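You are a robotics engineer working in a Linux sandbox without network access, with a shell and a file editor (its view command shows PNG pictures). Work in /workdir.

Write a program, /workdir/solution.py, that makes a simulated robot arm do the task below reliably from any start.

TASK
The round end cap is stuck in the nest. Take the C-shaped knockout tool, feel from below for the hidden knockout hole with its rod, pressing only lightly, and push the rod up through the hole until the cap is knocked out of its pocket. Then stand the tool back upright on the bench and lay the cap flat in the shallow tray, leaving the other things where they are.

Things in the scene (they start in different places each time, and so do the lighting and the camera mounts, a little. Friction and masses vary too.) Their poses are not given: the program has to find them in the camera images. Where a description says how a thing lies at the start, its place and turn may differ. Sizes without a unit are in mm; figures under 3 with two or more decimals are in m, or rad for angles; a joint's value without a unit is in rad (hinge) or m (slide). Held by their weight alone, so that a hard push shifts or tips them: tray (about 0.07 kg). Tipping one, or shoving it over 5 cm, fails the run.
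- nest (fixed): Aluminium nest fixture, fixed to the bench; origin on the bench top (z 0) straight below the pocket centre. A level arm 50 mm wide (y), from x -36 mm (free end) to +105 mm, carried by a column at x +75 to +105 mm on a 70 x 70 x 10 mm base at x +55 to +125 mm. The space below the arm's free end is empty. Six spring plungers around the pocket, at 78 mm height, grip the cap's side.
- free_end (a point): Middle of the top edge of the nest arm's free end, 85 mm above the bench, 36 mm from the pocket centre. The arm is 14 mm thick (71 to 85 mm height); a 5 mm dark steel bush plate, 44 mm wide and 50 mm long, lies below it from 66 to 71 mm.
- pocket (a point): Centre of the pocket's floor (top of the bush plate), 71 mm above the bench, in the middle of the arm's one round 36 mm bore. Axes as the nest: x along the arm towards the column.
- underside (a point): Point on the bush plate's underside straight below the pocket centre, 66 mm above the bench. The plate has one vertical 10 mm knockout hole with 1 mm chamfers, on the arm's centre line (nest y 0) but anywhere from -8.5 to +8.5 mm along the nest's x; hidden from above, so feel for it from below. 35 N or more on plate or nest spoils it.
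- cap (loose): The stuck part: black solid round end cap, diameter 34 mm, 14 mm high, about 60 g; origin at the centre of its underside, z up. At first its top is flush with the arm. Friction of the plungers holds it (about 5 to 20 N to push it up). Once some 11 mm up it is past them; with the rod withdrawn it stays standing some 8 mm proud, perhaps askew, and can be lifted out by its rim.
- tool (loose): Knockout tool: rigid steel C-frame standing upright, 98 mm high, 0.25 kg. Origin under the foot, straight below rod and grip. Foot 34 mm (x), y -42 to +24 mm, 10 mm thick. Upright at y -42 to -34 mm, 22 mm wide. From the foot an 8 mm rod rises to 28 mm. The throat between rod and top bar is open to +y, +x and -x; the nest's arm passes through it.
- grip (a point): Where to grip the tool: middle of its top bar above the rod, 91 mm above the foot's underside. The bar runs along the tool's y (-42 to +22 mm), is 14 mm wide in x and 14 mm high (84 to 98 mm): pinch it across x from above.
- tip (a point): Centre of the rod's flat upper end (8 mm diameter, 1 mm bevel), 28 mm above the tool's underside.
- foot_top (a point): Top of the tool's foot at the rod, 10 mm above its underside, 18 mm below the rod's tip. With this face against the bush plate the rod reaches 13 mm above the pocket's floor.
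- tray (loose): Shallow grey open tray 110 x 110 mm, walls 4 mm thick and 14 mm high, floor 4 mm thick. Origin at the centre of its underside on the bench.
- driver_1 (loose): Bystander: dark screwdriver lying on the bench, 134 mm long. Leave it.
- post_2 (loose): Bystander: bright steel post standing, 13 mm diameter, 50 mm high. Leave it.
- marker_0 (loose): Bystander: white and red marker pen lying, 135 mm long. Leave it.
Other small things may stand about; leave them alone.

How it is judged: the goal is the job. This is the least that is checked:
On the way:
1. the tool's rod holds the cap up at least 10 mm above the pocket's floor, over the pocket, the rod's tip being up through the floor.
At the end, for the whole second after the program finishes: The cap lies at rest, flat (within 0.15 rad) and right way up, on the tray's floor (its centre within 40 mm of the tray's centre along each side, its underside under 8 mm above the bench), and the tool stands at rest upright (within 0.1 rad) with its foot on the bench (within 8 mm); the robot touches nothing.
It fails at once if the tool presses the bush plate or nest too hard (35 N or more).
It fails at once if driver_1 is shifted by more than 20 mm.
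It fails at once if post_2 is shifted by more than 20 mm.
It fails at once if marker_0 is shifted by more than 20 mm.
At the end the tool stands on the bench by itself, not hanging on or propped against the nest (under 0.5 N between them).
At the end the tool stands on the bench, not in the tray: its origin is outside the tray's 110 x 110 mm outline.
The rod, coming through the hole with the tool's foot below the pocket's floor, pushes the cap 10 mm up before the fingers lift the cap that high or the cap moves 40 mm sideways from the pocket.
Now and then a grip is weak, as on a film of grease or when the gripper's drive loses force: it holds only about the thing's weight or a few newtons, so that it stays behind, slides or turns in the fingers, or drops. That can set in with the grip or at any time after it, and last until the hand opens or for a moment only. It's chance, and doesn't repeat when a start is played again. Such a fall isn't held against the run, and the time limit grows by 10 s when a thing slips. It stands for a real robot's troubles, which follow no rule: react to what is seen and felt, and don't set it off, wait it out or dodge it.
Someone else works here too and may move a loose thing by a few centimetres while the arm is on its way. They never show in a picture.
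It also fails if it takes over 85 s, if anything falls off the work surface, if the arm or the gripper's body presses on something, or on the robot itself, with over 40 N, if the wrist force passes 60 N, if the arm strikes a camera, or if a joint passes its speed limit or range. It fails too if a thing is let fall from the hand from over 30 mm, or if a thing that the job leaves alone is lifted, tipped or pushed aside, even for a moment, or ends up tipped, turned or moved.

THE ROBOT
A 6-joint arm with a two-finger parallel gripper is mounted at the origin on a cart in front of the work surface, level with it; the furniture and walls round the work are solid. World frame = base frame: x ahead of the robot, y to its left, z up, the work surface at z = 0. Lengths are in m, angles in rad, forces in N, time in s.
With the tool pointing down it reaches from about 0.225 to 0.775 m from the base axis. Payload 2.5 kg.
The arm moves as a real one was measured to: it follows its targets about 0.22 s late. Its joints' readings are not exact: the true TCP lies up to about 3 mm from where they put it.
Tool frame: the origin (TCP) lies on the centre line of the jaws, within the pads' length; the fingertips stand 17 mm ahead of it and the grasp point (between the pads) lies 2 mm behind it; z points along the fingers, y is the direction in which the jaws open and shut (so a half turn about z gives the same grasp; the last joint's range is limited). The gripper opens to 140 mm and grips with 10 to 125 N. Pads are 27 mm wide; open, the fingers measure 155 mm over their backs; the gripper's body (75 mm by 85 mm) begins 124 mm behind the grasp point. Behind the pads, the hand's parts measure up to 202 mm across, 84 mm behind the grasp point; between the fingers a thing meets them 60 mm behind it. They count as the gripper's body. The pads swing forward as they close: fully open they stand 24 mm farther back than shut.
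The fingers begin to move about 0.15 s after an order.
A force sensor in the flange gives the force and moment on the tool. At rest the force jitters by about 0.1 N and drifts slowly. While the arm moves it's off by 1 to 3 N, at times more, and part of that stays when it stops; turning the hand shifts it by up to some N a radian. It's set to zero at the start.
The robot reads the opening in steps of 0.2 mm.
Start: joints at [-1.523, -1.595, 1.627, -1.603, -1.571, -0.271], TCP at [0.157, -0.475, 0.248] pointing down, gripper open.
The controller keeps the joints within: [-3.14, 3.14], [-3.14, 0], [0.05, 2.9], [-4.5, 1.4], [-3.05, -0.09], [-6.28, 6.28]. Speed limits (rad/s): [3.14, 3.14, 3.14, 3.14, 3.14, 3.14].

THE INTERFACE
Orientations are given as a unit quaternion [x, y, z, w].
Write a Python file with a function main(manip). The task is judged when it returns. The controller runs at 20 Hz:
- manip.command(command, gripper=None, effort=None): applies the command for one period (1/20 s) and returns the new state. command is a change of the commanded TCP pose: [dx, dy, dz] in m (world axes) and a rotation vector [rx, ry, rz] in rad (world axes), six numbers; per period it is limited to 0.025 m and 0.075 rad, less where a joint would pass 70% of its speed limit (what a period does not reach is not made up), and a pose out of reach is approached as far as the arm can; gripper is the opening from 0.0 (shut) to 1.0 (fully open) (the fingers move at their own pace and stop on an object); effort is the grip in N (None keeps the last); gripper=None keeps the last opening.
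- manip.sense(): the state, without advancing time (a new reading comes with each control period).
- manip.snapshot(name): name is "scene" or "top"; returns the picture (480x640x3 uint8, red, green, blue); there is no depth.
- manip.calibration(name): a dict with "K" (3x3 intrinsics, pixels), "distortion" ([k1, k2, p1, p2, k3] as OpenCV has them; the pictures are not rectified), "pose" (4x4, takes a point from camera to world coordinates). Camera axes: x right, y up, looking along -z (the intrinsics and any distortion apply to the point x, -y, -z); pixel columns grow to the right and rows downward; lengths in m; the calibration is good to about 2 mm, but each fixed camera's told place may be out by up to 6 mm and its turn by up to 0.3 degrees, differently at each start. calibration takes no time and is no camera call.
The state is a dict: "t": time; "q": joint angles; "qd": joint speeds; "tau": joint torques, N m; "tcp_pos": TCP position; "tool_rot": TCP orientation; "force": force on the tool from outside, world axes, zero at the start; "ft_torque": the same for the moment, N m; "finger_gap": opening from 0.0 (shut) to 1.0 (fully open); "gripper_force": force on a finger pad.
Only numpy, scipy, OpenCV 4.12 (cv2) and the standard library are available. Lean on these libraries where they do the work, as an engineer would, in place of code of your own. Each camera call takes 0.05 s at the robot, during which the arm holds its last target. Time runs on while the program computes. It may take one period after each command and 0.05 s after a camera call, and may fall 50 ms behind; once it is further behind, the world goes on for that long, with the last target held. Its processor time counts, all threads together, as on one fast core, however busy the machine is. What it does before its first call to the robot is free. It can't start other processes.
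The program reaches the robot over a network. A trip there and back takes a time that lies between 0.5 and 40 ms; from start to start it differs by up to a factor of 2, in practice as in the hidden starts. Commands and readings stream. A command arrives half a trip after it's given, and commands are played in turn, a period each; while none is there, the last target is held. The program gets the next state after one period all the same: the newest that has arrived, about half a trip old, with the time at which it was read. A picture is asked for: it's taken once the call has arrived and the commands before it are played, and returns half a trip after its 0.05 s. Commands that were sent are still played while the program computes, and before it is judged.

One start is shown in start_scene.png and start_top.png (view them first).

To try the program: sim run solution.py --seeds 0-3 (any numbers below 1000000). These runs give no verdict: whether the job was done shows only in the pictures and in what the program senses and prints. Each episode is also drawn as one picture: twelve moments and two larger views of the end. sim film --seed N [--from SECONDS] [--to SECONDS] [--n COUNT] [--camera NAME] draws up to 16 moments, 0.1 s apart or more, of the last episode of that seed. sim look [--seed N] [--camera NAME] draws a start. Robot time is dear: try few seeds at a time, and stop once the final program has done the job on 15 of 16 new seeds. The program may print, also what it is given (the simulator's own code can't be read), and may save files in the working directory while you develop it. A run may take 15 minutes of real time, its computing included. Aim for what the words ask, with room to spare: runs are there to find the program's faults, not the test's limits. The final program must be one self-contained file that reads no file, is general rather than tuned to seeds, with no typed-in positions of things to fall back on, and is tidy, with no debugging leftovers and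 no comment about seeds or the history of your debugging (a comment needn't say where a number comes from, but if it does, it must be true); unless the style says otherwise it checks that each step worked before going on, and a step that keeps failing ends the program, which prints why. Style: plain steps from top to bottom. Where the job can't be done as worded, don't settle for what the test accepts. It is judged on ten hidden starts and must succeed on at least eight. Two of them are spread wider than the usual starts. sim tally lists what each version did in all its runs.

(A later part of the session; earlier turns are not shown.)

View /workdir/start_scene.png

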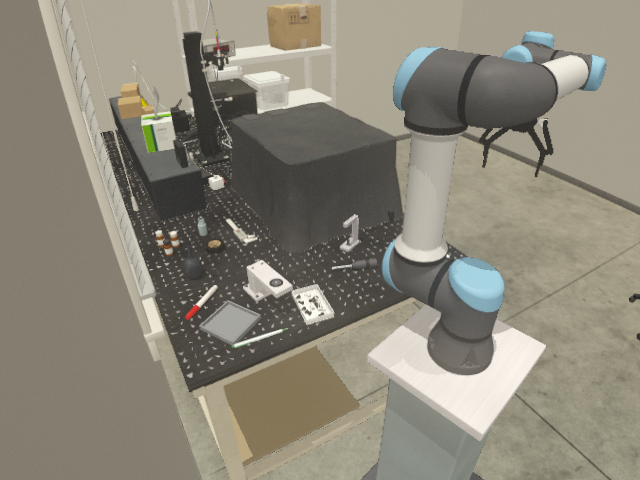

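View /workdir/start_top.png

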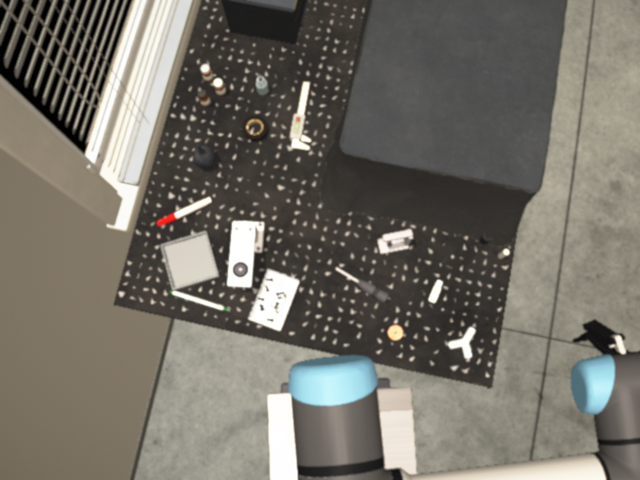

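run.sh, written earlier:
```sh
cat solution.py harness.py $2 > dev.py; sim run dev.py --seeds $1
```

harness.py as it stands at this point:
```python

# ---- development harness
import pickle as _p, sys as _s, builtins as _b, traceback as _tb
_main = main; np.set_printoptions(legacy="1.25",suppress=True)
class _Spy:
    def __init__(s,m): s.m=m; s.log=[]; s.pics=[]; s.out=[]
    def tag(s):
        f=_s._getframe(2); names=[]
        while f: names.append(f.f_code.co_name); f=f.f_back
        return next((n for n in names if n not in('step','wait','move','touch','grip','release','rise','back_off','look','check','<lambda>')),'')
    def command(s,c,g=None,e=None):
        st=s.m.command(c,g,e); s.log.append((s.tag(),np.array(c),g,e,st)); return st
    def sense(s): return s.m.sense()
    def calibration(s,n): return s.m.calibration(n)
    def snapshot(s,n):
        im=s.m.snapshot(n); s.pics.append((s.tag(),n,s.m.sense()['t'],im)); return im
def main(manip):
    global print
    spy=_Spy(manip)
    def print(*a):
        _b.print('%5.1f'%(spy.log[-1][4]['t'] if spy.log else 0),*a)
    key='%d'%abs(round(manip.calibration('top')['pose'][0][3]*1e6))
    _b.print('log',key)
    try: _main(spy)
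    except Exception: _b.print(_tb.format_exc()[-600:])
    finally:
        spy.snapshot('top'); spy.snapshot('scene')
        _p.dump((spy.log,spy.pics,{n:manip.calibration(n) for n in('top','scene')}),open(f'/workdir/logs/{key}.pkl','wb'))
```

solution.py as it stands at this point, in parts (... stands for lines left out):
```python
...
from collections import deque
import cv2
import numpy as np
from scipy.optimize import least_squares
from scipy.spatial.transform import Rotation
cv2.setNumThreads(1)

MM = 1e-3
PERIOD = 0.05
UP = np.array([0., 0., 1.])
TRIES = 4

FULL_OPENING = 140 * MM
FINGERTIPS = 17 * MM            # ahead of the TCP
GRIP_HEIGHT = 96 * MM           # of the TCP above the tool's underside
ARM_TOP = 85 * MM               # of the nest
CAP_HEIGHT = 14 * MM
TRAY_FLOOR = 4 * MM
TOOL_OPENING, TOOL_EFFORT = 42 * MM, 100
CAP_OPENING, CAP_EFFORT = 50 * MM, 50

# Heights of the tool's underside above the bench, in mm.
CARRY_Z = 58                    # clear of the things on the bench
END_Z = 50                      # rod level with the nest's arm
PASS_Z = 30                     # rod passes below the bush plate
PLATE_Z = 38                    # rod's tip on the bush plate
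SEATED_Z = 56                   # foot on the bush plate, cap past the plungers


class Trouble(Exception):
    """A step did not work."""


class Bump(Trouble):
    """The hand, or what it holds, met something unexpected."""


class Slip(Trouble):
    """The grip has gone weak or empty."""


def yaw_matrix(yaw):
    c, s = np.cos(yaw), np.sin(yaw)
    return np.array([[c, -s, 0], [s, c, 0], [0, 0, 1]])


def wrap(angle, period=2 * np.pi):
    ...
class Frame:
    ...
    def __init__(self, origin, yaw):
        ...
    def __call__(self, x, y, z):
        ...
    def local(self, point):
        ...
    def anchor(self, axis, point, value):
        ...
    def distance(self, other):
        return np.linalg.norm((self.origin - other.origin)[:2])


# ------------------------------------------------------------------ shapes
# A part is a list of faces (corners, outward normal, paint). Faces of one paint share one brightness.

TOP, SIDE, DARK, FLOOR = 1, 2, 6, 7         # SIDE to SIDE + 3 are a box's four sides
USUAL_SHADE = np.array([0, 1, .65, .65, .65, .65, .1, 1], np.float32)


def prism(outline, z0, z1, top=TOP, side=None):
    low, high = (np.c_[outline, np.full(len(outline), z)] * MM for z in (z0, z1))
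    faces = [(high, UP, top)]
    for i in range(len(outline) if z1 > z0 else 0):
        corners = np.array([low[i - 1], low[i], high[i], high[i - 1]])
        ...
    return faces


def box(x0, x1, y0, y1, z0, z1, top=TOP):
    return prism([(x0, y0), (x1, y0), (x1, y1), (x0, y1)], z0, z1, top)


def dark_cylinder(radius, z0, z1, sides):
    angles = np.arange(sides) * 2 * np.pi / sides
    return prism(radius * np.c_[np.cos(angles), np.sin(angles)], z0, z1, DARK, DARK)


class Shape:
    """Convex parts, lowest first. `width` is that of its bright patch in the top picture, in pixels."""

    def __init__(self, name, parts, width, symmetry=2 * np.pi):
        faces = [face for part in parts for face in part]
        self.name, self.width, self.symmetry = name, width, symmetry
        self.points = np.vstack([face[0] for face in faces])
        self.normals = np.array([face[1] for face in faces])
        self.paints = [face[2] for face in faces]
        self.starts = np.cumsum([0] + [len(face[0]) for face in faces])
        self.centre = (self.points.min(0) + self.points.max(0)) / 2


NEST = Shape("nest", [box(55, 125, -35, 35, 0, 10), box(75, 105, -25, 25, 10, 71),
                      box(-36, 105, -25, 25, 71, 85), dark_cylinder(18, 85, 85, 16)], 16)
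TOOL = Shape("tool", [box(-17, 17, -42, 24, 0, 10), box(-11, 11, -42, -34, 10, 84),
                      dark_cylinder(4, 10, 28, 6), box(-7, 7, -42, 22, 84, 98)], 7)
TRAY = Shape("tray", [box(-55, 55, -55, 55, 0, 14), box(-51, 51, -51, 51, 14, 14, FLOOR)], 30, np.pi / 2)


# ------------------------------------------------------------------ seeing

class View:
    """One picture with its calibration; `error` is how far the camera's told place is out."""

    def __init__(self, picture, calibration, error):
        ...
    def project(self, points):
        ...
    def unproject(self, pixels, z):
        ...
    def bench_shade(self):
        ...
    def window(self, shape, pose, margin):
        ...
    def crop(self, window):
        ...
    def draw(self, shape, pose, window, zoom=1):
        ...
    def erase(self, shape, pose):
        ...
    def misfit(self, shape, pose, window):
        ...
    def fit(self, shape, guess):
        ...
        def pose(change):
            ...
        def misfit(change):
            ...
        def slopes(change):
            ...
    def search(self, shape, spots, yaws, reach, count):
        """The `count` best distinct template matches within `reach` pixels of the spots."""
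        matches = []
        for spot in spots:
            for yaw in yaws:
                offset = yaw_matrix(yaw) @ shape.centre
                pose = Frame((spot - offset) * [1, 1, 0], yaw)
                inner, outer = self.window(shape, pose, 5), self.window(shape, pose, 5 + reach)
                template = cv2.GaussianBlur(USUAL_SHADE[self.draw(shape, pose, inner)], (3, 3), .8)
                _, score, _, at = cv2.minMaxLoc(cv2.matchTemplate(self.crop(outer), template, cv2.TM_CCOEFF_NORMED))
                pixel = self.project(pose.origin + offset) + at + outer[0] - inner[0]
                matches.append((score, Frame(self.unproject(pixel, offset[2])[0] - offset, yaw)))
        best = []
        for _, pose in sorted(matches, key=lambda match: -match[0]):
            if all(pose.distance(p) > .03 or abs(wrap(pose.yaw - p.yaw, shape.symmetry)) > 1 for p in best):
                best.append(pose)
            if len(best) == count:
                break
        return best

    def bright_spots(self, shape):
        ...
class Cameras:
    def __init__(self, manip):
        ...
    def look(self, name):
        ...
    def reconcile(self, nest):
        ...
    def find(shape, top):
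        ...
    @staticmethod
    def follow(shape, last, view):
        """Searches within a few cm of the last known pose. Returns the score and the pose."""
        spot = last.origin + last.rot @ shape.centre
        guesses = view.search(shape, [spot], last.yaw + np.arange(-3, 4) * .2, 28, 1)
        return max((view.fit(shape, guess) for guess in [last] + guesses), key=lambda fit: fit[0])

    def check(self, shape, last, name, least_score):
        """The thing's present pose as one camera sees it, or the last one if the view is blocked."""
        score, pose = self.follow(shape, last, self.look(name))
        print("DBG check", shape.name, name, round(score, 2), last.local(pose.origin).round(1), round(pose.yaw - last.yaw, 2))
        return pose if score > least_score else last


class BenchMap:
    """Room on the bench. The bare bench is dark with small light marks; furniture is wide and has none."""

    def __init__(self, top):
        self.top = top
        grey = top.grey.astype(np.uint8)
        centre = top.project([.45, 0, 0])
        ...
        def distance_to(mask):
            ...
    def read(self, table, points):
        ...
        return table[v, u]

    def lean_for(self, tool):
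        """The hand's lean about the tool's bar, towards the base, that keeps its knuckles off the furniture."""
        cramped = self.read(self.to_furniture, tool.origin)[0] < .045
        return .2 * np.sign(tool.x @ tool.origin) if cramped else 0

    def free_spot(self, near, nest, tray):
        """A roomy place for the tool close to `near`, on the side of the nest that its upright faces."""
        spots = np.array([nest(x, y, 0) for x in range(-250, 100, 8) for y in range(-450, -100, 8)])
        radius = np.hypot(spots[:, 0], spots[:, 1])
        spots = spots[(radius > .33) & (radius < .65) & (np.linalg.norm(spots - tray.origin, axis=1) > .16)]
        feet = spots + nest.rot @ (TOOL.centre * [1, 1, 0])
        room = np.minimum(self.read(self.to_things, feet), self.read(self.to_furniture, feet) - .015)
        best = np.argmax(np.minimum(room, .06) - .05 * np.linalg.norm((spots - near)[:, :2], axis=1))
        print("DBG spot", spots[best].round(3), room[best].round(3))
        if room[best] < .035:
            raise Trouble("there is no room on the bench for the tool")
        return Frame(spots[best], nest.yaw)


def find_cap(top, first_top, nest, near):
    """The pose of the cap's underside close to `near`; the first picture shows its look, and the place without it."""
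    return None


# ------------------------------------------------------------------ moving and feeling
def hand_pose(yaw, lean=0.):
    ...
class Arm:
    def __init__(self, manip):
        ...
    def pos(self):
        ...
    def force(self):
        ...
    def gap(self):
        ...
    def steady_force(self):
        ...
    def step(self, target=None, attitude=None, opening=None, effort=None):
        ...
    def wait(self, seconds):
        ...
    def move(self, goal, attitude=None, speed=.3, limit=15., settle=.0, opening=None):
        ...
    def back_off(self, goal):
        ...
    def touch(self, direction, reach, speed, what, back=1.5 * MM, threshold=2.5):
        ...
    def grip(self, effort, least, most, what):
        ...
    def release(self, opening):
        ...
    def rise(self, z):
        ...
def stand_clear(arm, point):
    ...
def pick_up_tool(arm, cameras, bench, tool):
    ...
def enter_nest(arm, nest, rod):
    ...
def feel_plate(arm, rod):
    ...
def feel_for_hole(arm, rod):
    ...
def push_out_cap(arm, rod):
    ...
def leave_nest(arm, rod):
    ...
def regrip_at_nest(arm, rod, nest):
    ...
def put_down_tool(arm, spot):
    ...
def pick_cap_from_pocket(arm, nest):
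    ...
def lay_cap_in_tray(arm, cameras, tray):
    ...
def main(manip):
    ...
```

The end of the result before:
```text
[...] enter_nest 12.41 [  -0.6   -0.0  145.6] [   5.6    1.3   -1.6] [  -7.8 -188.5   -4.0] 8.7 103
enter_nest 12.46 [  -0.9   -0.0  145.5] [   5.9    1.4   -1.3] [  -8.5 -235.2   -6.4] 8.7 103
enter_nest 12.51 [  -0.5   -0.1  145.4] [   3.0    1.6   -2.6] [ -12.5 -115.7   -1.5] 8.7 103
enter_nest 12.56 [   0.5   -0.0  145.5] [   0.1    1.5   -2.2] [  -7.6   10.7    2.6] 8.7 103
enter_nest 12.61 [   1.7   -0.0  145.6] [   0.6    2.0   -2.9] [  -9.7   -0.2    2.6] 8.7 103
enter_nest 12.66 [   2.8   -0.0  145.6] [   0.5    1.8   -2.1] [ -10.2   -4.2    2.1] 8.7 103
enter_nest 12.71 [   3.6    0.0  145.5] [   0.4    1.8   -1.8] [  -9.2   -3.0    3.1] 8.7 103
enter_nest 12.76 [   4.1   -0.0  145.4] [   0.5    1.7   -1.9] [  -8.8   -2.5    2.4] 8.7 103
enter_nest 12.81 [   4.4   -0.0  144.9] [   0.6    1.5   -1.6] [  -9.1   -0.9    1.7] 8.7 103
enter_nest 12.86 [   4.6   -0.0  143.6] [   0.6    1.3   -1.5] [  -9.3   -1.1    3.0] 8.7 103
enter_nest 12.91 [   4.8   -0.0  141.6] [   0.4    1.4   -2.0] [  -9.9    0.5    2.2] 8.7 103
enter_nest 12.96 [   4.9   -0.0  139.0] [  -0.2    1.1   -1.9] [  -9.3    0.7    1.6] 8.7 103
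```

```bash
cd /workdir; python3 - <<'E'
s=open('solution.py').read()
head=s[:s.index('def find_cap(')]
a=head.index('FULL_OPENING ='); b=head.index('class Trouble')
head=head[:a]+'''FULL_OPENING = 140 * MM
TOOL_OPENING, TOOL_EFFORT = 42 * MM, 100
CAP_OPENING, CAP_EFFORT = 46 * MM, 50
CREEP = .014                    # m/s, where an early contact is possible

# Heights in mm.
FINGERTIPS = 17                 # below the TCP
TOOL_HEIGHT = 98
GRIP_HEIGHT = 96                # of the TCP above the tool's underside
ARM_TOP = 85                    # of the nest
RAISED_CAP_TOP = 107            # of a knocked-out cap that stands askew

# Heights of the tool's underside above the bench, in mm.
CARRY_Z = 58                    # clear of the things on the bench
END_Z = 50                      # rod level with the nest's arm
PASS_Z = 33                     # rod below the bush plate, fingertips above the cap
PLATE_Z = 38                    # rod's tip on the bush plate
SEATED_Z = 56                   # foot on the bush plate, cap past the plungers


'''+head[b:]
a=head.index('class Bump'); b=head.index('def yaw_matrix')
head=head[:a]+head[b:]
head=head.replace('''USUAL_SHADE = np.array([0, 1, .65, .65, .65, .65, .1, 1], np.float32)
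''','''USUAL_SHADES = [1, .65, .65, .65, .65, .1, 1, .4]
''').replace("TOP, SIDE, DARK, FLOOR = 1, 2, 6, 7         #","TOP, SIDE, DARK, FLOOR, GREY = 1, 2, 6, 7, 8        #")
head=head.replace('''def dark_cylinder(radius, z0, z1, sides):''','''def cylinder(radius, z0, z1, sides, top=DARK):''').replace("z0, z1, DARK, DARK)","z0, z1, top, DARK)").replace("dark_cylinder","cylinder")
head=head.replace("symmetry=2 * np.pi):","symmetry=2 * np.pi, background=0.):").replace('''        self.points = np.vstack''','''        self.shades = np.array([background] + USUAL_SHADES, np.float32)
        self.points = np.vstack''').replace("USUAL_SHADE[","shape.shades[")
head=head.replace('''30, np.pi / 2)
''','''30, np.pi / 2)
CAP = Shape("cap", [cylinder(17, 0, 14, 16, GREY), cylinder(4, 14, 14, 8, TOP)], 15, background=.8)
''')
a=head.index('    def check(self'); b=head.index('class BenchMap')
head=head[:a]+'''    def check(self, shape, last, name, least_score):
        """The thing's present pose as one camera sees it; None if it is hidden, gone or fallen over."""
        score, pose = self.follow(shape, last, self.look(name))
        print("DBG check", shape.name, name, round(score, 2), last.local(pose.origin).round(1), round(pose.yaw - last.yaw, 2))
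        return pose if score > least_score else None


'''+head[b:]
head=head.replace("def free_spot(self, near, nest, tray):","def free_spot(self, near, nest, tray):").replace('''        print("DBG spot", spots[best].round(3), room[best].round(3))\n''','')
tail='''def spot_cap(before, now, nest, near):
    """The middle of the underside of a dropped cap: a new disc with a light centre, close to `near`."""
    radius = np.linalg.norm(np.diff(now.project(np.array([near, near + [0, .017, 0]]) * [1, 1, 0]), axis=0))
    distance = np.hypot(*np.mgrid[-13:14, -13:14])
    change = cv2.medianBlur(np.minimum(abs(now.grey - before.grey), 25).astype(np.uint8), 5)
    disc = cv2.matchTemplate(change, (distance < radius).astype(np.uint8), cv2.TM_CCOEFF_NORMED)
    disc = np.pad(disc, 13)
    spots = now.unproject(np.argwhere(disc > .5)[:, ::-1], .014) if disc.max() > .5 else np.zeros((0, 3))
    scores = disc[disc > .5] - np.linalg.norm((spots - near)[:, :2], axis=1)
    print("DBG spot_cap", disc.max(), scores.max() if len(scores) else None)
    if not len(scores) or scores.max() < .45:
        raise Trouble("the cap is not to be seen")
    pixel = now.project(spots[np.argmax(scores)])
    high = now.unproject(pixel, (ARM_TOP + 14) * MM)[0]
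    x, y, _ = nest.local(high)
    on_nest = -36 < x < 105 and abs(y) < 25
    return (high if on_nest else spots[np.argmax(scores)]) - 14 * MM * UP


# ------------------------------------------------------------------ moving and feeling

def hand_pose(yaw, lean=0.):
    """Fingers down, jaws along `yaw`; a positive lean tips the wrist back, against that direction."""
    return Rotation.from_euler("ZY", [yaw, -lean]) * Rotation.from_euler("ZX", [-np.pi / 2, np.pi])


def at_height(point, z):
    return np.array([point[0], point[1], z * MM])


class Arm:
    def __init__(self, manip):
        self.manip = manip
        self.state = manip.sense()
        self.target = self.pos
        self.attitude = Rotation.from_quat(self.state["tool_rot"])
        self.forces = deque([self.force], maxlen=4)
        self.watch = None               # least gap and pad force of a sound grip, while one is watched

    @property
    def pos(self):
        return np.array(self.state["tcp_pos"])

    @property
    def force(self):
        return np.array(self.state["force"])

    @property
    def gap(self):
        return self.state["finger_gap"] * FULL_OPENING

    @property
    def holding(self):
        return self.gap > 3 * MM and self.state["gripper_force"] > 0.5

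    def steady_force(self):
        return np.mean(self.forces, axis=0)

    def step(self, target=None, attitude=None, opening=None, effort=None):
        target = self.target if target is None else target
        attitude = self.attitude if attitude is None else attitude
        change = np.r_[target - self.target, (attitude * self.attitude.inv()).as_rotvec()]
        self.state = self.manip.command(change, None if opening is None else opening / FULL_OPENING, effort)
        self.target, self.attitude = np.array(target), attitude
        self.forces.append(self.force)
        if self.watch and (self.gap < self.watch[0] or self.state["gripper_force"] < self.watch[1]):
            self.watch = None
            raise Trouble(f"the grip gave way (gap {self.gap / MM:.1f} mm, {self.state['gripper_force']:.0f} N)")

    def wait(self, seconds):
        for _ in range(round(seconds / PERIOD)):
            self.step()

    def move(self, goal, attitude=None, speed=.25, limit=15., settle=0., opening=None):
        """A straight move, then `settle` seconds of rest. Backs off and raises if the force changes by `limit`."""
        start, first = self.target, self.attitude
        turn = np.zeros(3) if attitude is None else (attitude * first.inv()).as_rotvec()
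        length, angle = np.linalg.norm(goal - start), np.linalg.norm(turn)
        cruise = max(length / speed, np.sqrt(length), angle / 1.2, PERIOD)
        ramp = max(length / cruise, angle / cruise / 4, PERIOD)
        pace = np.convolve(np.ones(int(np.ceil(cruise / PERIOD))), np.ones(int(np.ceil(ramp / PERIOD))))
        rest = self.steady_force()
        for share in np.r_[np.cumsum(pace) / pace.sum(), np.ones(round(settle / PERIOD))]:
            self.step(start + (goal - start) * share, Rotation.from_rotvec(turn * share) * first, opening)
            push = self.force - rest
            if np.linalg.norm(push) > limit:
                self.back_off(self.pos + 4 * MM * push / np.linalg.norm(push))
                raise Trouble(f"met {np.linalg.norm(push):.0f} N on the way, at {self.pos.round(3)}")

    def back_off(self, goal):
        for _ in range(8):
            way = goal - self.target
            self.step(self.target + way * min(1, .02 / (np.linalg.norm(way) + 1e-9)))

    def rise(self, z):
        self.move(at_height(self.target, max(z, self.target[2] / MM)), limit=30)

    def touch(self, direction, reach, speed, back=0., threshold=2.5):
        """Feels along `direction`, then stands `back` from the contact.

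        Returns the TCP position at the contact, or None if nothing is felt within `reach`. After a level
        touch, `self.aside` is how far to the left of the hand's axis the contact was.
        """
        rest = self.steady_force()
        end = self.target + direction * reach
        for travel in np.r_[np.arange(reach, 0, -speed * PERIOD)[1:], np.zeros(6)]:
            self.step(end - direction * travel)
            pressure = (rest - self.force) @ direction
            if pressure > threshold:
                break
        else:
            return None
        give = (.04 if direction[2] else .11) * MM          # of hand and tool, per newton
        contact = self.pos - direction * pressure * give
        readings = []
        for i in range(7):
            readings.append((-self.force @ direction, self.state["ft_torque"][2]))
            self.step(contact - direction * max(back, speed * .25 if i < 2 else 0))
        self.aside = np.polyfit(*np.transpose(readings), 1)[0]
        return contact

    def feel(self, what, direction, reach, speed, back=0.):
        contact = self.touch(direction, reach, speed, back)
        if contact is None:
            raise Trouble(f"did not feel {what}")
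        return contact

    def grip(self, what, width, effort, play):
        """Closes gently, yields sideways, tightens and checks the gap.

        From then on every step checks that the grip keeps its force and narrows by less than `play`.
        """
        rest = self.steady_force()
        for opening in np.arange(self.gap, width - 8 * MM, -4 * MM):
            self.step(opening=opening, effort=20)
        self.step(opening=0)
        self.wait(.15)
        jaws, before = self.attitude.apply([0, 1, 0]), self.target
        for _ in range(25):
            push = (self.force - rest) @ jaws
            if abs(push) < 3:
                break
            self.step(self.target + jaws * np.clip(push, -10, 10) * .6 * MM * PERIOD)
        gap = self.gap
        print("DBG grip", what, round(gap / MM, 1), (self.force - rest).round(1), "yield", round((self.target - before) @ jaws / MM, 1))
        if not width - 5 * MM < gap < width + 3 * MM:
            raise Trouble(f"the fingers closed to {gap / MM:.0f} mm, which is not {what}")
        self.step(effort=effort)
        self.wait(.3)
        self.watch = (max(self.gap - play, 3 * MM), effort / 2)
        self.step()

    def release(self, opening):
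        self.watch = None
        self.step(opening=self.gap + 5 * MM, effort=20)
        for width in np.arange(self.gap + 5 * MM, opening, 4 * MM):
            self.step(opening=width)
        self.step(opening=opening)
        self.wait(.3)

    def stand_clear(self, point, aside=.13):
        """Goes to the right of `point` and nearer the base, so that the top camera sees it."""
        radius = np.hypot(point[0], point[1])
        goal = yaw_matrix(-aside / radius) @ point * np.clip(radius - .08, .3, .44) / radius
        self.rise(150)
        self.move(at_height(goal, 190), speed=.4, settle=.2, opening=TOOL_OPENING)


# ------------------------------------------------------------------ the job

class Job:
    def __init__(self, manip):
        self.arm, self.cameras = Arm(manip), Cameras(manip)
        self.nest = self.tool = self.tray = self.bench = self.first_top = None
        self.rod = None                 # gives the TCP position that puts the held tool at a point of the nest
        self.scene_offset = np.zeros(3)     # between the two cameras' ideas of the tool's place
        self.hole = None                # along the nest's x, in mm, once it has been felt
        self.cap_top = ARM_TOP          # the most it can be, in mm
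        self.tool_at_nest = False
        self.cap_lost_at = None

    # ---- 1. look

    def survey(self):
        cameras = self.cameras
        self.nest = cameras.reconcile(cameras.find(NEST, cameras.look("top")))
        top, self.first_top = cameras.look("top"), cameras.look("top")
        top.erase(NEST, self.nest)
        self.tool, self.tray = cameras.find(TOOL, top), cameras.find(TRAY, top)
        top.erase(TOOL, self.tool)
        self.bench = BenchMap(top)
        seen = cameras.check(TOOL, self.tool, "scene", .6)
        if seen and seen.distance(self.tool) < 12 * MM:
            self.scene_offset = seen.origin - self.tool.origin
        print("DBG", [(f.origin.round(3), round(f.yaw, 2)) for f in (self.nest, self.tool, self.tray)], cameras.error["top"].round(4))

    # ---- 2. knock the cap out

    def knock_out_cap(self):
        self.take_tool()
        if not self.tool_at_nest:
            self.enter_nest()
        self.feel_plate()
        self.feel_for_hole()
        self.push_out_cap()

    def take_tool(self):
        """Gets a fresh grip on the tool, wherever the last step has left it."""
        arm = self.arm
        arm.watch = None
        if self.tool_at_nest:
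            over_flat_arm = self.rod.local(arm.target)[0] > -28 and self.cap_top == ARM_TOP
            if over_flat_arm or not arm.holding:
                self.regrip_at_nest()
                if over_flat_arm:
                    return
            self.leave_nest()
        self.let_go_of_tool()
        self.find_tool()
        self.pick_up_tool()

    def let_go_of_tool(self):
        arm = self.arm
        if self.rod is not None and arm.holding:
            self.put_down_tool()
        elif self.rod is not None:
            self.tool, self.rod = Frame(at_height(arm.pos, 0), self.tool.yaw), None
        elif arm.gap < TOOL_OPENING - 5 * MM:
            arm.release(TOOL_OPENING)

    def find_tool(self):
        self.arm.stand_clear(self.tool.origin)
        seen = self.cameras.check(TOOL, self.tool, "top", .7)
        if seen is None:
            self.arm.stand_clear(self.tool.origin, aside=.3)
            top = self.cameras.look("top")
            top.erase(NEST, self.nest)
            seen = self.cameras.find(TOOL, top)
        self.tool = seen

    def pick_up_tool(self):
        """Grips the bar and lifts the tool, after a last look in case it has been moved."""
        arm = self.arm
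        for _ in range(TRIES):
            tool = self.tool
            x, y, _ = self.nest.local(tool.origin)
            by_nest = x > -75 and abs(y) < 50
            lean = 0 if by_nest else self.bench.lean_for(tool)
            height = ARM_TOP + FINGERTIPS + 3 if by_nest else GRIP_HEIGHT
            attitude, bar = hand_pose(tool.yaw, lean), tool(0, 0, height)
            along_hand = -attitude.apply(UP)
            arm.move(bar + 45 * MM * along_hand, attitude, settle=.3)
            seen = self.cameras.check(TOOL, Frame(tool.origin + self.scene_offset, tool.yaw), "scene", .62)
            if seen is None:
                break
            seen.origin -= self.scene_offset
            if seen.distance(tool) < 5 * MM and abs(wrap(seen.yaw - tool.yaw)) < .15:
                break
            self.tool = seen
        arm.move(bar + 24 * MM * along_hand, limit=8, settle=.1)
        arm.move(bar + 12 * MM * along_hand, speed=CREEP, limit=4)
        arm.move(bar, speed=2 * CREEP, limit=5, settle=.2)
        if lean:
            # Leaning jaws rock the tool on to an edge of its foot; follow the bar there.
            edge = tool(-17 * np.sign(lean), 0, 0)
            arm.move(edge + Rotation.from_rotvec(-lean * tool.y).apply(bar - edge), settle=.1)
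        arm.grip("the tool's bar", 14 * MM, TOOL_EFFORT, play=1.1 * MM)
        arm.move(arm.target + 12 * MM * UP, speed=.05, limit=30, settle=.1)
        self.rod = Frame(self.nest(0, 0, height), self.nest.yaw)
        if by_nest:
            self.leave_nest()
        else:
            arm.move(tool(-200 * lean, 0, height + CARRY_Z), hand_pose(tool.yaw))

    def enter_nest(self):
        """Feels the arm's free end with the rod, then slips the tool's throat over the arm."""
        arm, nest, rod = self.arm, self.nest, self.rod
        x, y, _ = rod.local(arm.target)
        self.tool.yaw = nest.yaw
        if x > -60:
            arm.move(rod(-66, np.clip(y, -150, -70), CARRY_Z), hand_pose(nest.yaw))
        arm.move(rod(-66, -8, CARRY_Z), hand_pose(nest.yaw))
        self.tool_at_nest = True
        arm.move(rod(-54, -8, END_Z), settle=.3)
        contact = arm.feel("the nest's free end", nest.x, 28 * MM, .011, back=5 * MM)
        print("DBG x", rod.local(contact).round(1), "aside", round(arm.aside / MM, 1))
        if abs(arm.aside) > 16 * MM:
            raise Trouble("the tool sits askew in the fingers")
        self.rod_aside = arm.aside
        rod.anchor(0, contact, -40)
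        nest.anchor(0, contact, -40)
        arm.move(rod(-45, -8, PASS_Z), limit=8, settle=.15)

    def feel_plate(self):
        """Finds the arm's centre line with the upright, then the plate's height with the rod, short of the hole."""
        arm, rod = self.arm, self.rod
        start = -13 if self.hole is None else self.hole - 6
        arm.move(rod(start, rod.local(arm.target)[1], PASS_Z), speed=.03, limit=5, settle=.2)
        contact = arm.feel("the side of the nest's arm", rod.y, 35 * MM, .011, back=9 * MM)
        print("DBG y", rod.local(contact).round(1))
        rod.anchor(1, contact, 9)
        if self.rod_aside is not None:
            print("DBG nest y shift", round(self.nest.local(contact + rod.y * self.rod_aside)[1] - 9, 1))
            self.nest.anchor(1, contact + rod.y * self.rod_aside, 9)
        arm.move(rod(start, 0, PASS_Z + 1), limit=20, settle=.2)
        contact = arm.feel("the bush plate", UP, 12 * MM, .004, back=.6 * MM)
        print("DBG z", rod.local(contact).round(1))
        rod.anchor(2, contact, PLATE_Z)

    def feel_for_hole(self):
        """Slides the rod along the plate, pressing lightly, until it loses contact at the hole's chamfer."""
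        arm, rod = self.arm, self.rod
        arm.wait(.15)
        rest = arm.steady_force()
        arm.move(arm.target + 1.3 * MM * UP, limit=30, settle=.2)
        self.hole, pressing = None, False
        for _ in range(round(8 / PERIOD)):
            pressure = (rest - arm.force)[2]
            x, _, z = rod.local(arm.pos)
            if pressing and pressure < 1.5:
                self.hole = x + 2.5
                print("DBG hole", round(self.hole, 1), round(z, 1))
                arm.move(rod(self.hole, 0, PLATE_Z), limit=30, settle=.3)
                return
            if x > 9 or z > PLATE_Z + 3:
                break
            pressing = pressing or pressure > 3
            rise = np.clip(.12 * (5 - pressure), -2, 2) * MM
            arm.step(arm.target + (rod.x * .005 * pressing + UP * rise) * PERIOD)
        raise Trouble("did not feel the knockout hole")

    def push_out_cap(self):
        """Pushes the rod up, yielding sideways, until the foot seats on the plate."""
        arm, rod = self.arm, self.rod
        rest = arm.steady_force()
        recent = deque(maxlen=10)
        peak = 0
        for _ in range(round(10 / PERIOD)):
            load = arm.force - rest
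            pressure, depth = -load[2], rod.local(arm.pos)[2] - PLATE_Z
            recent.append(pressure)
            peak = max(peak, pressure)
            to_seat = SEATED_Z - PLATE_Z - depth
            if depth > 7 and max(recent) > 4:
                self.cap_top = RAISED_CAP_TOP
            if to_seat < .8 and pressure > min(recent) + 5:
                print("DBG seat", rod.local(arm.pos).round(1), load.round(1), "peak", round(peak, 1))
                rod.anchor(2, arm.pos, SEATED_Z + .2)
                self.cap_top = RAISED_CAP_TOP
                return
            if pressure > 27 or to_seat < -5:
                break
            if depth < 3:
                speed = .004 * np.clip((8 - pressure) / 5, -.3, 1)
            else:
                speed = (.003 if to_seat < 3 else .006) * np.clip((30 - pressure) / 12, 0, 1)
            sideways = load * [1, 1, 0]
            sideways *= max(0, 1 - 1 / (np.linalg.norm(sideways) + 1e-9))
            arm.step(arm.target + (speed * UP + np.clip(.35 * sideways, -3, 3) * MM) * PERIOD)
        arm.back_off(arm.pos - 2 * MM * UP)
        self.hole = None
        raise Trouble(f"the push ended with {pressure:.0f} N, {depth:.0f} mm into the hole")

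    def regrip_at_nest(self):
        """Rests the tool's bar on the nest's arm, where it levels itself, feels for the bar and grips it afresh."""
        arm, rod = self.arm, self.rod
        self.tool_at_nest = False
        if arm.holding:
            x, y, _ = rod.local(arm.target)
            arm.move(rod(x, y, PASS_Z), speed=.04, limit=30, settle=.1)
            arm.move(rod(x, min(y, -2), PASS_Z), speed=.04, limit=30, settle=.2)
            arm.touch(-UP, arm.target[2] - (ARM_TOP + FINGERTIPS + 1) * MM, CREEP)
            arm.release(TOOL_OPENING)
        self.tool, self.rod = Frame(at_height(arm.target, 0), rod.yaw), None
        highest = self.cap_top + 14 + FINGERTIPS
        arm.move(at_height(arm.target, highest + 8), limit=30, settle=.15)
        arm.move(arm.target, settle=.3, opening=2 * MM)
        contact = arm.feel("the tool's bar", -UP, (self.cap_top - ARM_TOP + 13) * MM, .01, back=4 * MM)
        print("DBG bar top", round(contact[2] / MM - FINGERTIPS, 1))
        arm.release(TOOL_OPENING)
        arm.move(contact - 12 * MM * UP, speed=CREEP, limit=5, settle=.2)
        arm.grip("the tool's bar", 14 * MM, TOOL_EFFORT, play=1.1 * MM)
        rod.anchor(2, arm.target, contact[2] / MM - FINGERTIPS - TOOL_HEIGHT)
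        self.rod, self.rod_aside, self.tool_at_nest = rod, None, True
        x, y, _ = rod.local(arm.target)
        arm.move(rod(x, y - 2, PASS_Z), speed=.04, limit=12, settle=.1)

    # ---- 3. stand the tool back

    def stand_tool_back(self):
        arm = self.arm
        if self.tool_at_nest and not arm.holding:
            self.regrip_at_nest()
        if self.tool_at_nest:
            self.leave_nest()
        self.let_go_of_tool()
        arm.rise(150)
        seen = self.cameras.check(TOOL, self.tool, "scene", .6)
        if seen is None:
            self.find_tool()
        else:
            self.tool = seen
        if self.nest.local(self.tool.origin)[1] > -85:
            self.pick_up_tool()
            raise Trouble("the tool stood too close to the nest")

    def leave_nest(self):
        arm, rod = self.arm, self.rod
        x, y, _ = rod.local(arm.target)
        if x > -44:
            arm.move(rod(x, y, PASS_Z), speed=.04, limit=25, settle=.25)
            arm.move(rod(-48, y - 3, PASS_Z), speed=.035, limit=6, settle=.1)
        arm.move(rod(min(x, -66), y - 3, CARRY_Z), limit=12)
        self.tool_at_nest = False

    def put_down_tool(self):
        """Carries the tool to the nearest roomy spot, lowers it until the bench is felt, and lets go."""
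        arm, rod = self.arm, self.rod
        spot = self.bench.free_spot(arm.target, self.nest, self.tray)
        x, y, _ = rod.local(arm.target)
        spot_x, spot_y, _ = self.nest.local(spot.origin)
        grip = rod.origin[2] / MM
        if y > -60 and spot_x > -66:
            arm.move(rod(min(x, -66), -70, CARRY_Z))
        arm.move(spot(0, 0, grip + CARRY_Z), hand_pose(spot.yaw), settle=.1)
        arm.move(spot(0, 0, grip + 22), limit=8, settle=.2)
        self.tool = spot
        contact = arm.touch(-UP, 28 * MM, CREEP, threshold=3)
        print("DBG down", spot.origin.round(3), None if contact is None else round(contact[2] / MM - grip, 1))
        arm.release(TOOL_OPENING)
        self.rod = None

    # ---- 4. lay the cap in the tray

    def move_cap_to_tray(self):
        arm = self.arm
        arm.watch = None
        try:
            if not arm.holding:
                self.pick_up_cap()
            self.lay_down_cap()
        except Trouble:
            self.cap_lost_at = arm.pos
            raise

    def pick_up_cap(self):
        """Feels the surface with the open fingertips and grips the cap's rim just above it.

        A cap pushed up off its centre stands tilted along the nest's arm, so the jaws close across the arm.
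        """
        arm, nest = self.arm, self.nest
        if self.cap_lost_at is None or np.hypot(*nest.local(self.cap_lost_at)[:2]) < 25:
            self.tray = self.cameras.check(TRAY, self.tray, "top", .75) or self.tray
            cap, opening = nest(0, 0, ARM_TOP), CAP_OPENING
            yaw = nest.yaw + np.pi / 2
        else:
            arm.stand_clear(self.cap_lost_at, aside=.2)
            cap, opening = spot_cap(self.first_top, self.cameras.look("top"), nest, self.cap_lost_at), CAP_OPENING + 10 * MM
            yaw = nest.yaw + np.pi / 2
        arm.rise(150)
        arm.move(at_height(cap, 150), hand_pose(yaw), opening=opening)
        arm.move(cap + (FINGERTIPS + 18) * MM * UP, limit=8, settle=.2)
        contact = arm.feel("the surface by the cap", -UP, 26 * MM, .012, back=2 * MM)
        print("DBG top", round((contact - cap)[2] / MM - FINGERTIPS, 1))
        try:
            if contact[2] > cap[2] + (FINGERTIPS + 5) * MM:
                raise Trouble("a finger landed on the cap")
            arm.grip("the cap", 34 * MM, CAP_EFFORT, play=6 * MM)
            arm.move(arm.target + 10 * MM * UP, speed=.03, limit=35)
        except Trouble:
            arm.release(opening)
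            raise
        arm.watch = (20 * MM, 0)
        arm.rise(ARM_TOP + FINGERTIPS + 24)

    def lay_down_cap(self):
        arm = self.arm
        arm.rise(ARM_TOP + FINGERTIPS + 24)
        arm.move(at_height(self.tray.origin, arm.target[2] / MM), settle=.15)
        tray = self.tray = self.cameras.check(TRAY, self.tray, "scene", .45) or self.tray
        arm.move(at_height(tray.origin, arm.target[2] / MM))
        arm.move(tray(0, 0, FINGERTIPS + 33), limit=8, settle=.2)
        contact = arm.feel("the tray's floor", -UP, 28 * MM, .012)
        print("DBG tray", tray.local(contact).round(1))
        arm.release(CAP_OPENING)
        arm.rise(150)
        arm.wait(.2)
        cap = self.cameras.check(CAP, Frame(tray(0, 0, 4), 0), "scene", .5)
        if cap is None or abs(tray.local(cap.origin)[:2]).max() > 35:
            raise Trouble("the cap is not to be seen lying in the tray")


def main(manip):
    job = Job(manip)
    for step in (job.survey, job.knock_out_cap, job.stand_tool_back, job.move_cap_to_tray):
        for _ in range(TRIES):
            try:
                step()
                break
            except Trouble as trouble:
                print(f"{step.__name__}: {trouble}")
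        else:
            print(f"Giving up: {step.__name__} failed {TRIES} times.")
            return
    print("Done: the cap lies in the tray and the tool stands on the bench.")
'''
head=head.replace("pose = Frame((spot - offset) * [1, 1, 0], yaw)","pose = Frame(spot - offset, yaw)").replace("self.unproject(pixel, offset[2])[0]","self.unproject(pixel, spot[2])[0]")
open('solution.py','w').write(head+tail)
E
sed -i "s/'look','check',/'look','check','feel','stand_clear',/" harness.py
sh run.sh 0,1,3,4 | grep -v drawn
```

```text
seed 0: ran (61.64 s, 1.32 s of it while the program computed)
  peaks (forces smoothed over 0.04 s; joint_speed as a share of its limit): {'wrist_N': 25.84, 'joint_speed': 0.35}
  printed:
    log 204261
      0.0 DBG check tool scene 0.86 [-0.9  3.5  0. ] 0.01
      0.0 DBG [(array([ 0.514,  0.165, -0.   ]), -0.29), (array([ 0.459, -0.137, -0.   ]), 0.19), (array([ 0.451,  0.315, -0.   ]), 0.22)] [ 0.0062  0.001  -0.    ]
      2.8 DBG check tool top 0.87 [0. 0. 0.] 0.0
      4.0 DBG check tool scene 0.8 [-0.3  2.   0. ] -0.02
      6.8 DBG grip the tool's bar 13.0 [-0.3  0.5 -0.6] yield 0.0
     12.2 DBG x [-40.1  -8.   49.6] aside -1.1
     16.4 DBG y [-13.2  11.5  32.7]
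     16.4 DBG nest y shift 1.4
     18.3 DBG z [-13.2  -0.1  38. ]
     22.5 DBG hole 5.7 38.6
     26.8 DBG seat [ 5.5 -0.1 55.8] [ 2.1 -1.1 -7. ] peak 7.0
     33.5 DBG down [ 0.475  0.068 -0.   ] 1.1
     34.7 DBG check tool scene 0.56 [-2.4  1.   0. ] -0.06
     35.9 DBG check tool top 0.91 [-1.8 -2.4 -0. ] 0.02
     35.9 DBG check tray top 0.79 [ 0.1 -0.4  0. ] -0.0
     40.5 DBG top 0.5
     41.0 DBG grip the cap 32.2 [0.4 2.9 1.1] yield 0.0
     43.0 DBG check tray scene 0.44 [-0.1  4.6  0. ] -0.01
     45.6 DBG tray [-0.  -0.  37.5]
     47.1 DBG check cap scene 0.49 [ 3.3 -2.   0. ] -0.18
     47.1 move_cap_to_tray: the cap is not to be seen lying in the tray
     48.3 DBG spot_cap 0.8162835 0.6898481590872602
     52.3 DBG top 3.3
     52.9 DBG grip the cap 32.4 [-0.  -0.2  2.1] yield 0.0
     54.7 DBG check tray scene 0.41 [0.8 5.4 0. ] -0.01
     58.6 DBG tray [-0.  -0.  22.9]
     60.1 DBG check cap scene 0.63 [ 5.5 -6.3  0. ] 0.61
     60.1 Done: the cap lies in the tray and the tool stands on the bench.
seed 1: ran (55.6 s, 1.39 s of it while the program computed)
  peaks (forces smoothed over 0.04 s; joint_speed as a share of its limit): {'wrist_N': 28.47, 'joint_speed': 0.27}
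  printed:
    log 204038
      0.0 DBG check tool scene 0.81 [-0.5  1.   0. ] 0.02
      0.0 DBG [(array([ 0.494,  0.09 , -0.   ]), 0.26), (array([ 0.497, -0.13 , -0.   ]), 0.17), (array([ 0.561,  0.332, -0.   ]), 1.35)] [-0.0015  0.0014 -0.    ]
      2.9 DBG check tool top 0.79 [-0.1 -0.   0. ] 0.0
      4.1 DBG check tool scene 0.74 [-0.3  0.3  0. ] 0.03
      7.2 DBG grip the tool's bar 12.9 [ 0.  -0.1  1.7] yield 0.0
      7.9 knock_out_cap: the grip gave way (gap 8.5 mm, 104 N)
     10.1 DBG check tool top 0.82 [-13.3   3.7   0. ] 0.15
     11.3 DBG check tool scene 0.81 [-0.1 -0.5  0. ] 0.03
     14.4 DBG grip the tool's bar 14.0 [-1.6  0.1  3.2] yield 0.0
     20.0 DBG x [-30.7  -7.9  49.7] aside -9.9
     24.2 DBG y [-13.1  12.   32.8]
     24.2 DBG nest y shift -6.9
     26.4 DBG z [-13.2   0.1  38.9]
     28.8 DBG hole -3.0 38.5
     33.1 DBG seat [-3.8  0.2 55.2] [  0.6  -1.4 -15.4] peak 15.4
     39.1 DBG down [ 0.453 -0.038 -0.   ] 2.6
     40.4 DBG check tool scene 0.52 [-6.2 -0.6  0. ] -0.12
     41.5 DBG check tool top 0.77 [-5.3 -0.2 -0. ] -0.14
     41.5 DBG check tray top 0.9 [0. 0. 0.] 0.0
     46.1 DBG top 0.5
     46.6 DBG grip the cap 32.1 [-0.4  1.7  1.8] yield 0.0
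     49.1 DBG check tray scene 0.72 [-4.  -1.4  0. ] 0.0
     52.6 DBG tray [ 0.1 -0.2 28.5]
     54.0 DBG check cap scene 0.6 [-12.    1.7   0. ] 0.05
     54.0 Done: the cap lies in the tray and the tool stands on the bench.
seed 3: ran (65.36 s, 1.33 s of it while the program computed)
  peaks (forces smoothed over 0.04 s; joint_speed as a share of its limit): {'wrist_N': 31.39, 'joint_speed': 0.34}; upsets: ['tool was moved 25 mm at 2.5 s']
  printed:
    log 205560
      0.0 DBG check tool scene 0.84 [ 1.5 -0.6  0. ] -0.0
      0.0 DBG [(array([ 0.508,  0.059, -0.   ]), 0.04), (array([ 0.497, -0.158, -0.   ]), -0.06), (array([ 0.559,  0.352, -0.   ]), 1.44)] [-0.0012 -0.0026 -0.    ]
      2.9 DBG check tool top 0.85 [-13.8  20.    0. ] -0.01
      4.2 DBG check tool scene 0.71 [ 1.4 -0.9  0. ] -0.01
      6.9 DBG grip the tool's bar 12.9 [0.8 0.1 1.1] yield 0.0
      7.3 knock_out_cap: the grip gave way (gap 13.2 mm, 17 N)
      9.4 DBG check tool top 0.83 [-0.5  0.7  0. ] 0.0
     10.7 DBG check tool scene 0.71 [ 1.5 -1.2  0. ] -0.02
     13.4 DBG grip the tool's bar 12.9 [0.6 0.4 1.2] yield 0.0
     18.4 DBG x [-40.1  -7.9  49.7] aside 1.9
     22.2 DBG y [-13.2   9.2  32.8]
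     22.2 DBG nest y shift 2.1
     24.4 DBG z [-13.2   0.1  38.6]
     26.1 DBG hole -6.5 38.5
     30.4 DBG seat [-6.8  0.  56.2] [ 1.7 -0.8 -6.9] peak 6.9
     36.7 DBG down [ 0.462 -0.047 -0.   ] 0.6
     38.0 DBG check tool scene 0.39 [ 1. -1.  0.] -0.03
     39.0 DBG check tool top 0.85 [-1.3  0.5 -0. ] -0.0
     39.0 DBG check tray top 0.93 [ 0. -0.  0.] 0.0
     43.6 DBG top 0.5
     44.5 DBG grip the cap 32.4 [-0.   2.6  0.5] yield -0.9
     47.0 DBG check tray scene 0.49 [-1.3 -3.2  0. ] 0.01
     49.8 DBG tray [-0.  0. 37.]
     51.2 DBG check cap scene 0.42 [-2.8 -3.6  0. ] -0.41
     51.2 move_cap_to_tray: the cap is not to be seen lying in the tray
     52.6 DBG spot_cap 0.89291584 0.43978736890634296
     52.6 move_cap_to_tray: the cap is not to be seen
     53.8 DBG spot_cap 0.8218242 0.680036929082322
     57.7 DBG top -0.6
     58.3 DBG grip the cap 27.1 [-0.1 -0.2 -0. ] yield 0.0
     59.2 move_cap_to_tray: the fingers closed to 27 mm, which is not the cap
     59.2 DBG check tray top 0.86 [1.3 3.1 0. ] -0.01
     62.6 DBG top 0.5
     63.1 DBG grip the cap 25.3 [-0.1 -0.2 -0.1] yield 0.0
     63.9 move_cap_to_tray: the fingers closed to 25 mm, which is not the cap
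     63.9 Giving up: move_cap_to_tray failed 4 times.
seed 4: ran (48.99 s, 1.14 s of it while the program computed)
  peaks (forces smoothed over 0.04 s; joint_speed as a share of its limit): {'wrist_N': 27.32, 'joint_speed': 0.42}
  printed:
    log 206228
      0.0 DBG check tool scene 0.85 [ 0.7 -0.9  0. ] 0.0
      0.0 DBG [(array([ 0.515,  0.163, -0.   ]), -0.25), (array([ 0.456, -0.088, -0.   ]), -0.23), (array([ 0.5  ,  0.295, -0.   ]), 0.28)] [-0.0032  0.     -0.    ]
      2.8 DBG check tool top 0.89 [-0.  0.  0.] 0.0
      4.0 DBG check tool scene 0.69 [0.9 0.1 0. ] -0.05
      6.8 DBG grip the tool's bar 12.9 [-0.2 -0.6  1.2] yield 0.0
     12.4 DBG x [-36.2  -8.   49.7] aside -0.5
     16.5 DBG y [-13.1  11.2  32.8]
     16.5 DBG nest y shift 1.6
     18.5 DBG z [-13.2  -0.   38.4]
     22.0 DBG hole 2.2 38.5
     26.3 DBG seat [ 1.9 -0.1 56.1] [ 1.   0.1 -5.8] peak 6.3
     33.1 DBG down [ 0.504  0.05  -0.   ] 0.6
     34.3 DBG check tool scene 0.59 [-5.1  0.4  0. ] -0.04
     35.5 DBG check tool top 0.89 [-5.  -0.5 -0. ] -0.01
     35.5 DBG check tray top 0.84 [-0. -0.  0.] -0.0
     40.1 DBG top 0.5
     40.6 DBG grip the cap 32.1 [ 0.3 -0.6  1.1] yield 0.0
     42.5 DBG check tray scene 0.43 [-0.9  4.4  0. ] 0.01
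     46.0 DBG tray [ 0.  -0.  28.3]
     47.4 DBG check cap scene 0.55 [-6.  -1.6  0. ] -0.06
     47.4 Done: the cap lies in the tray and the tool stands on the bench.
4 run
```

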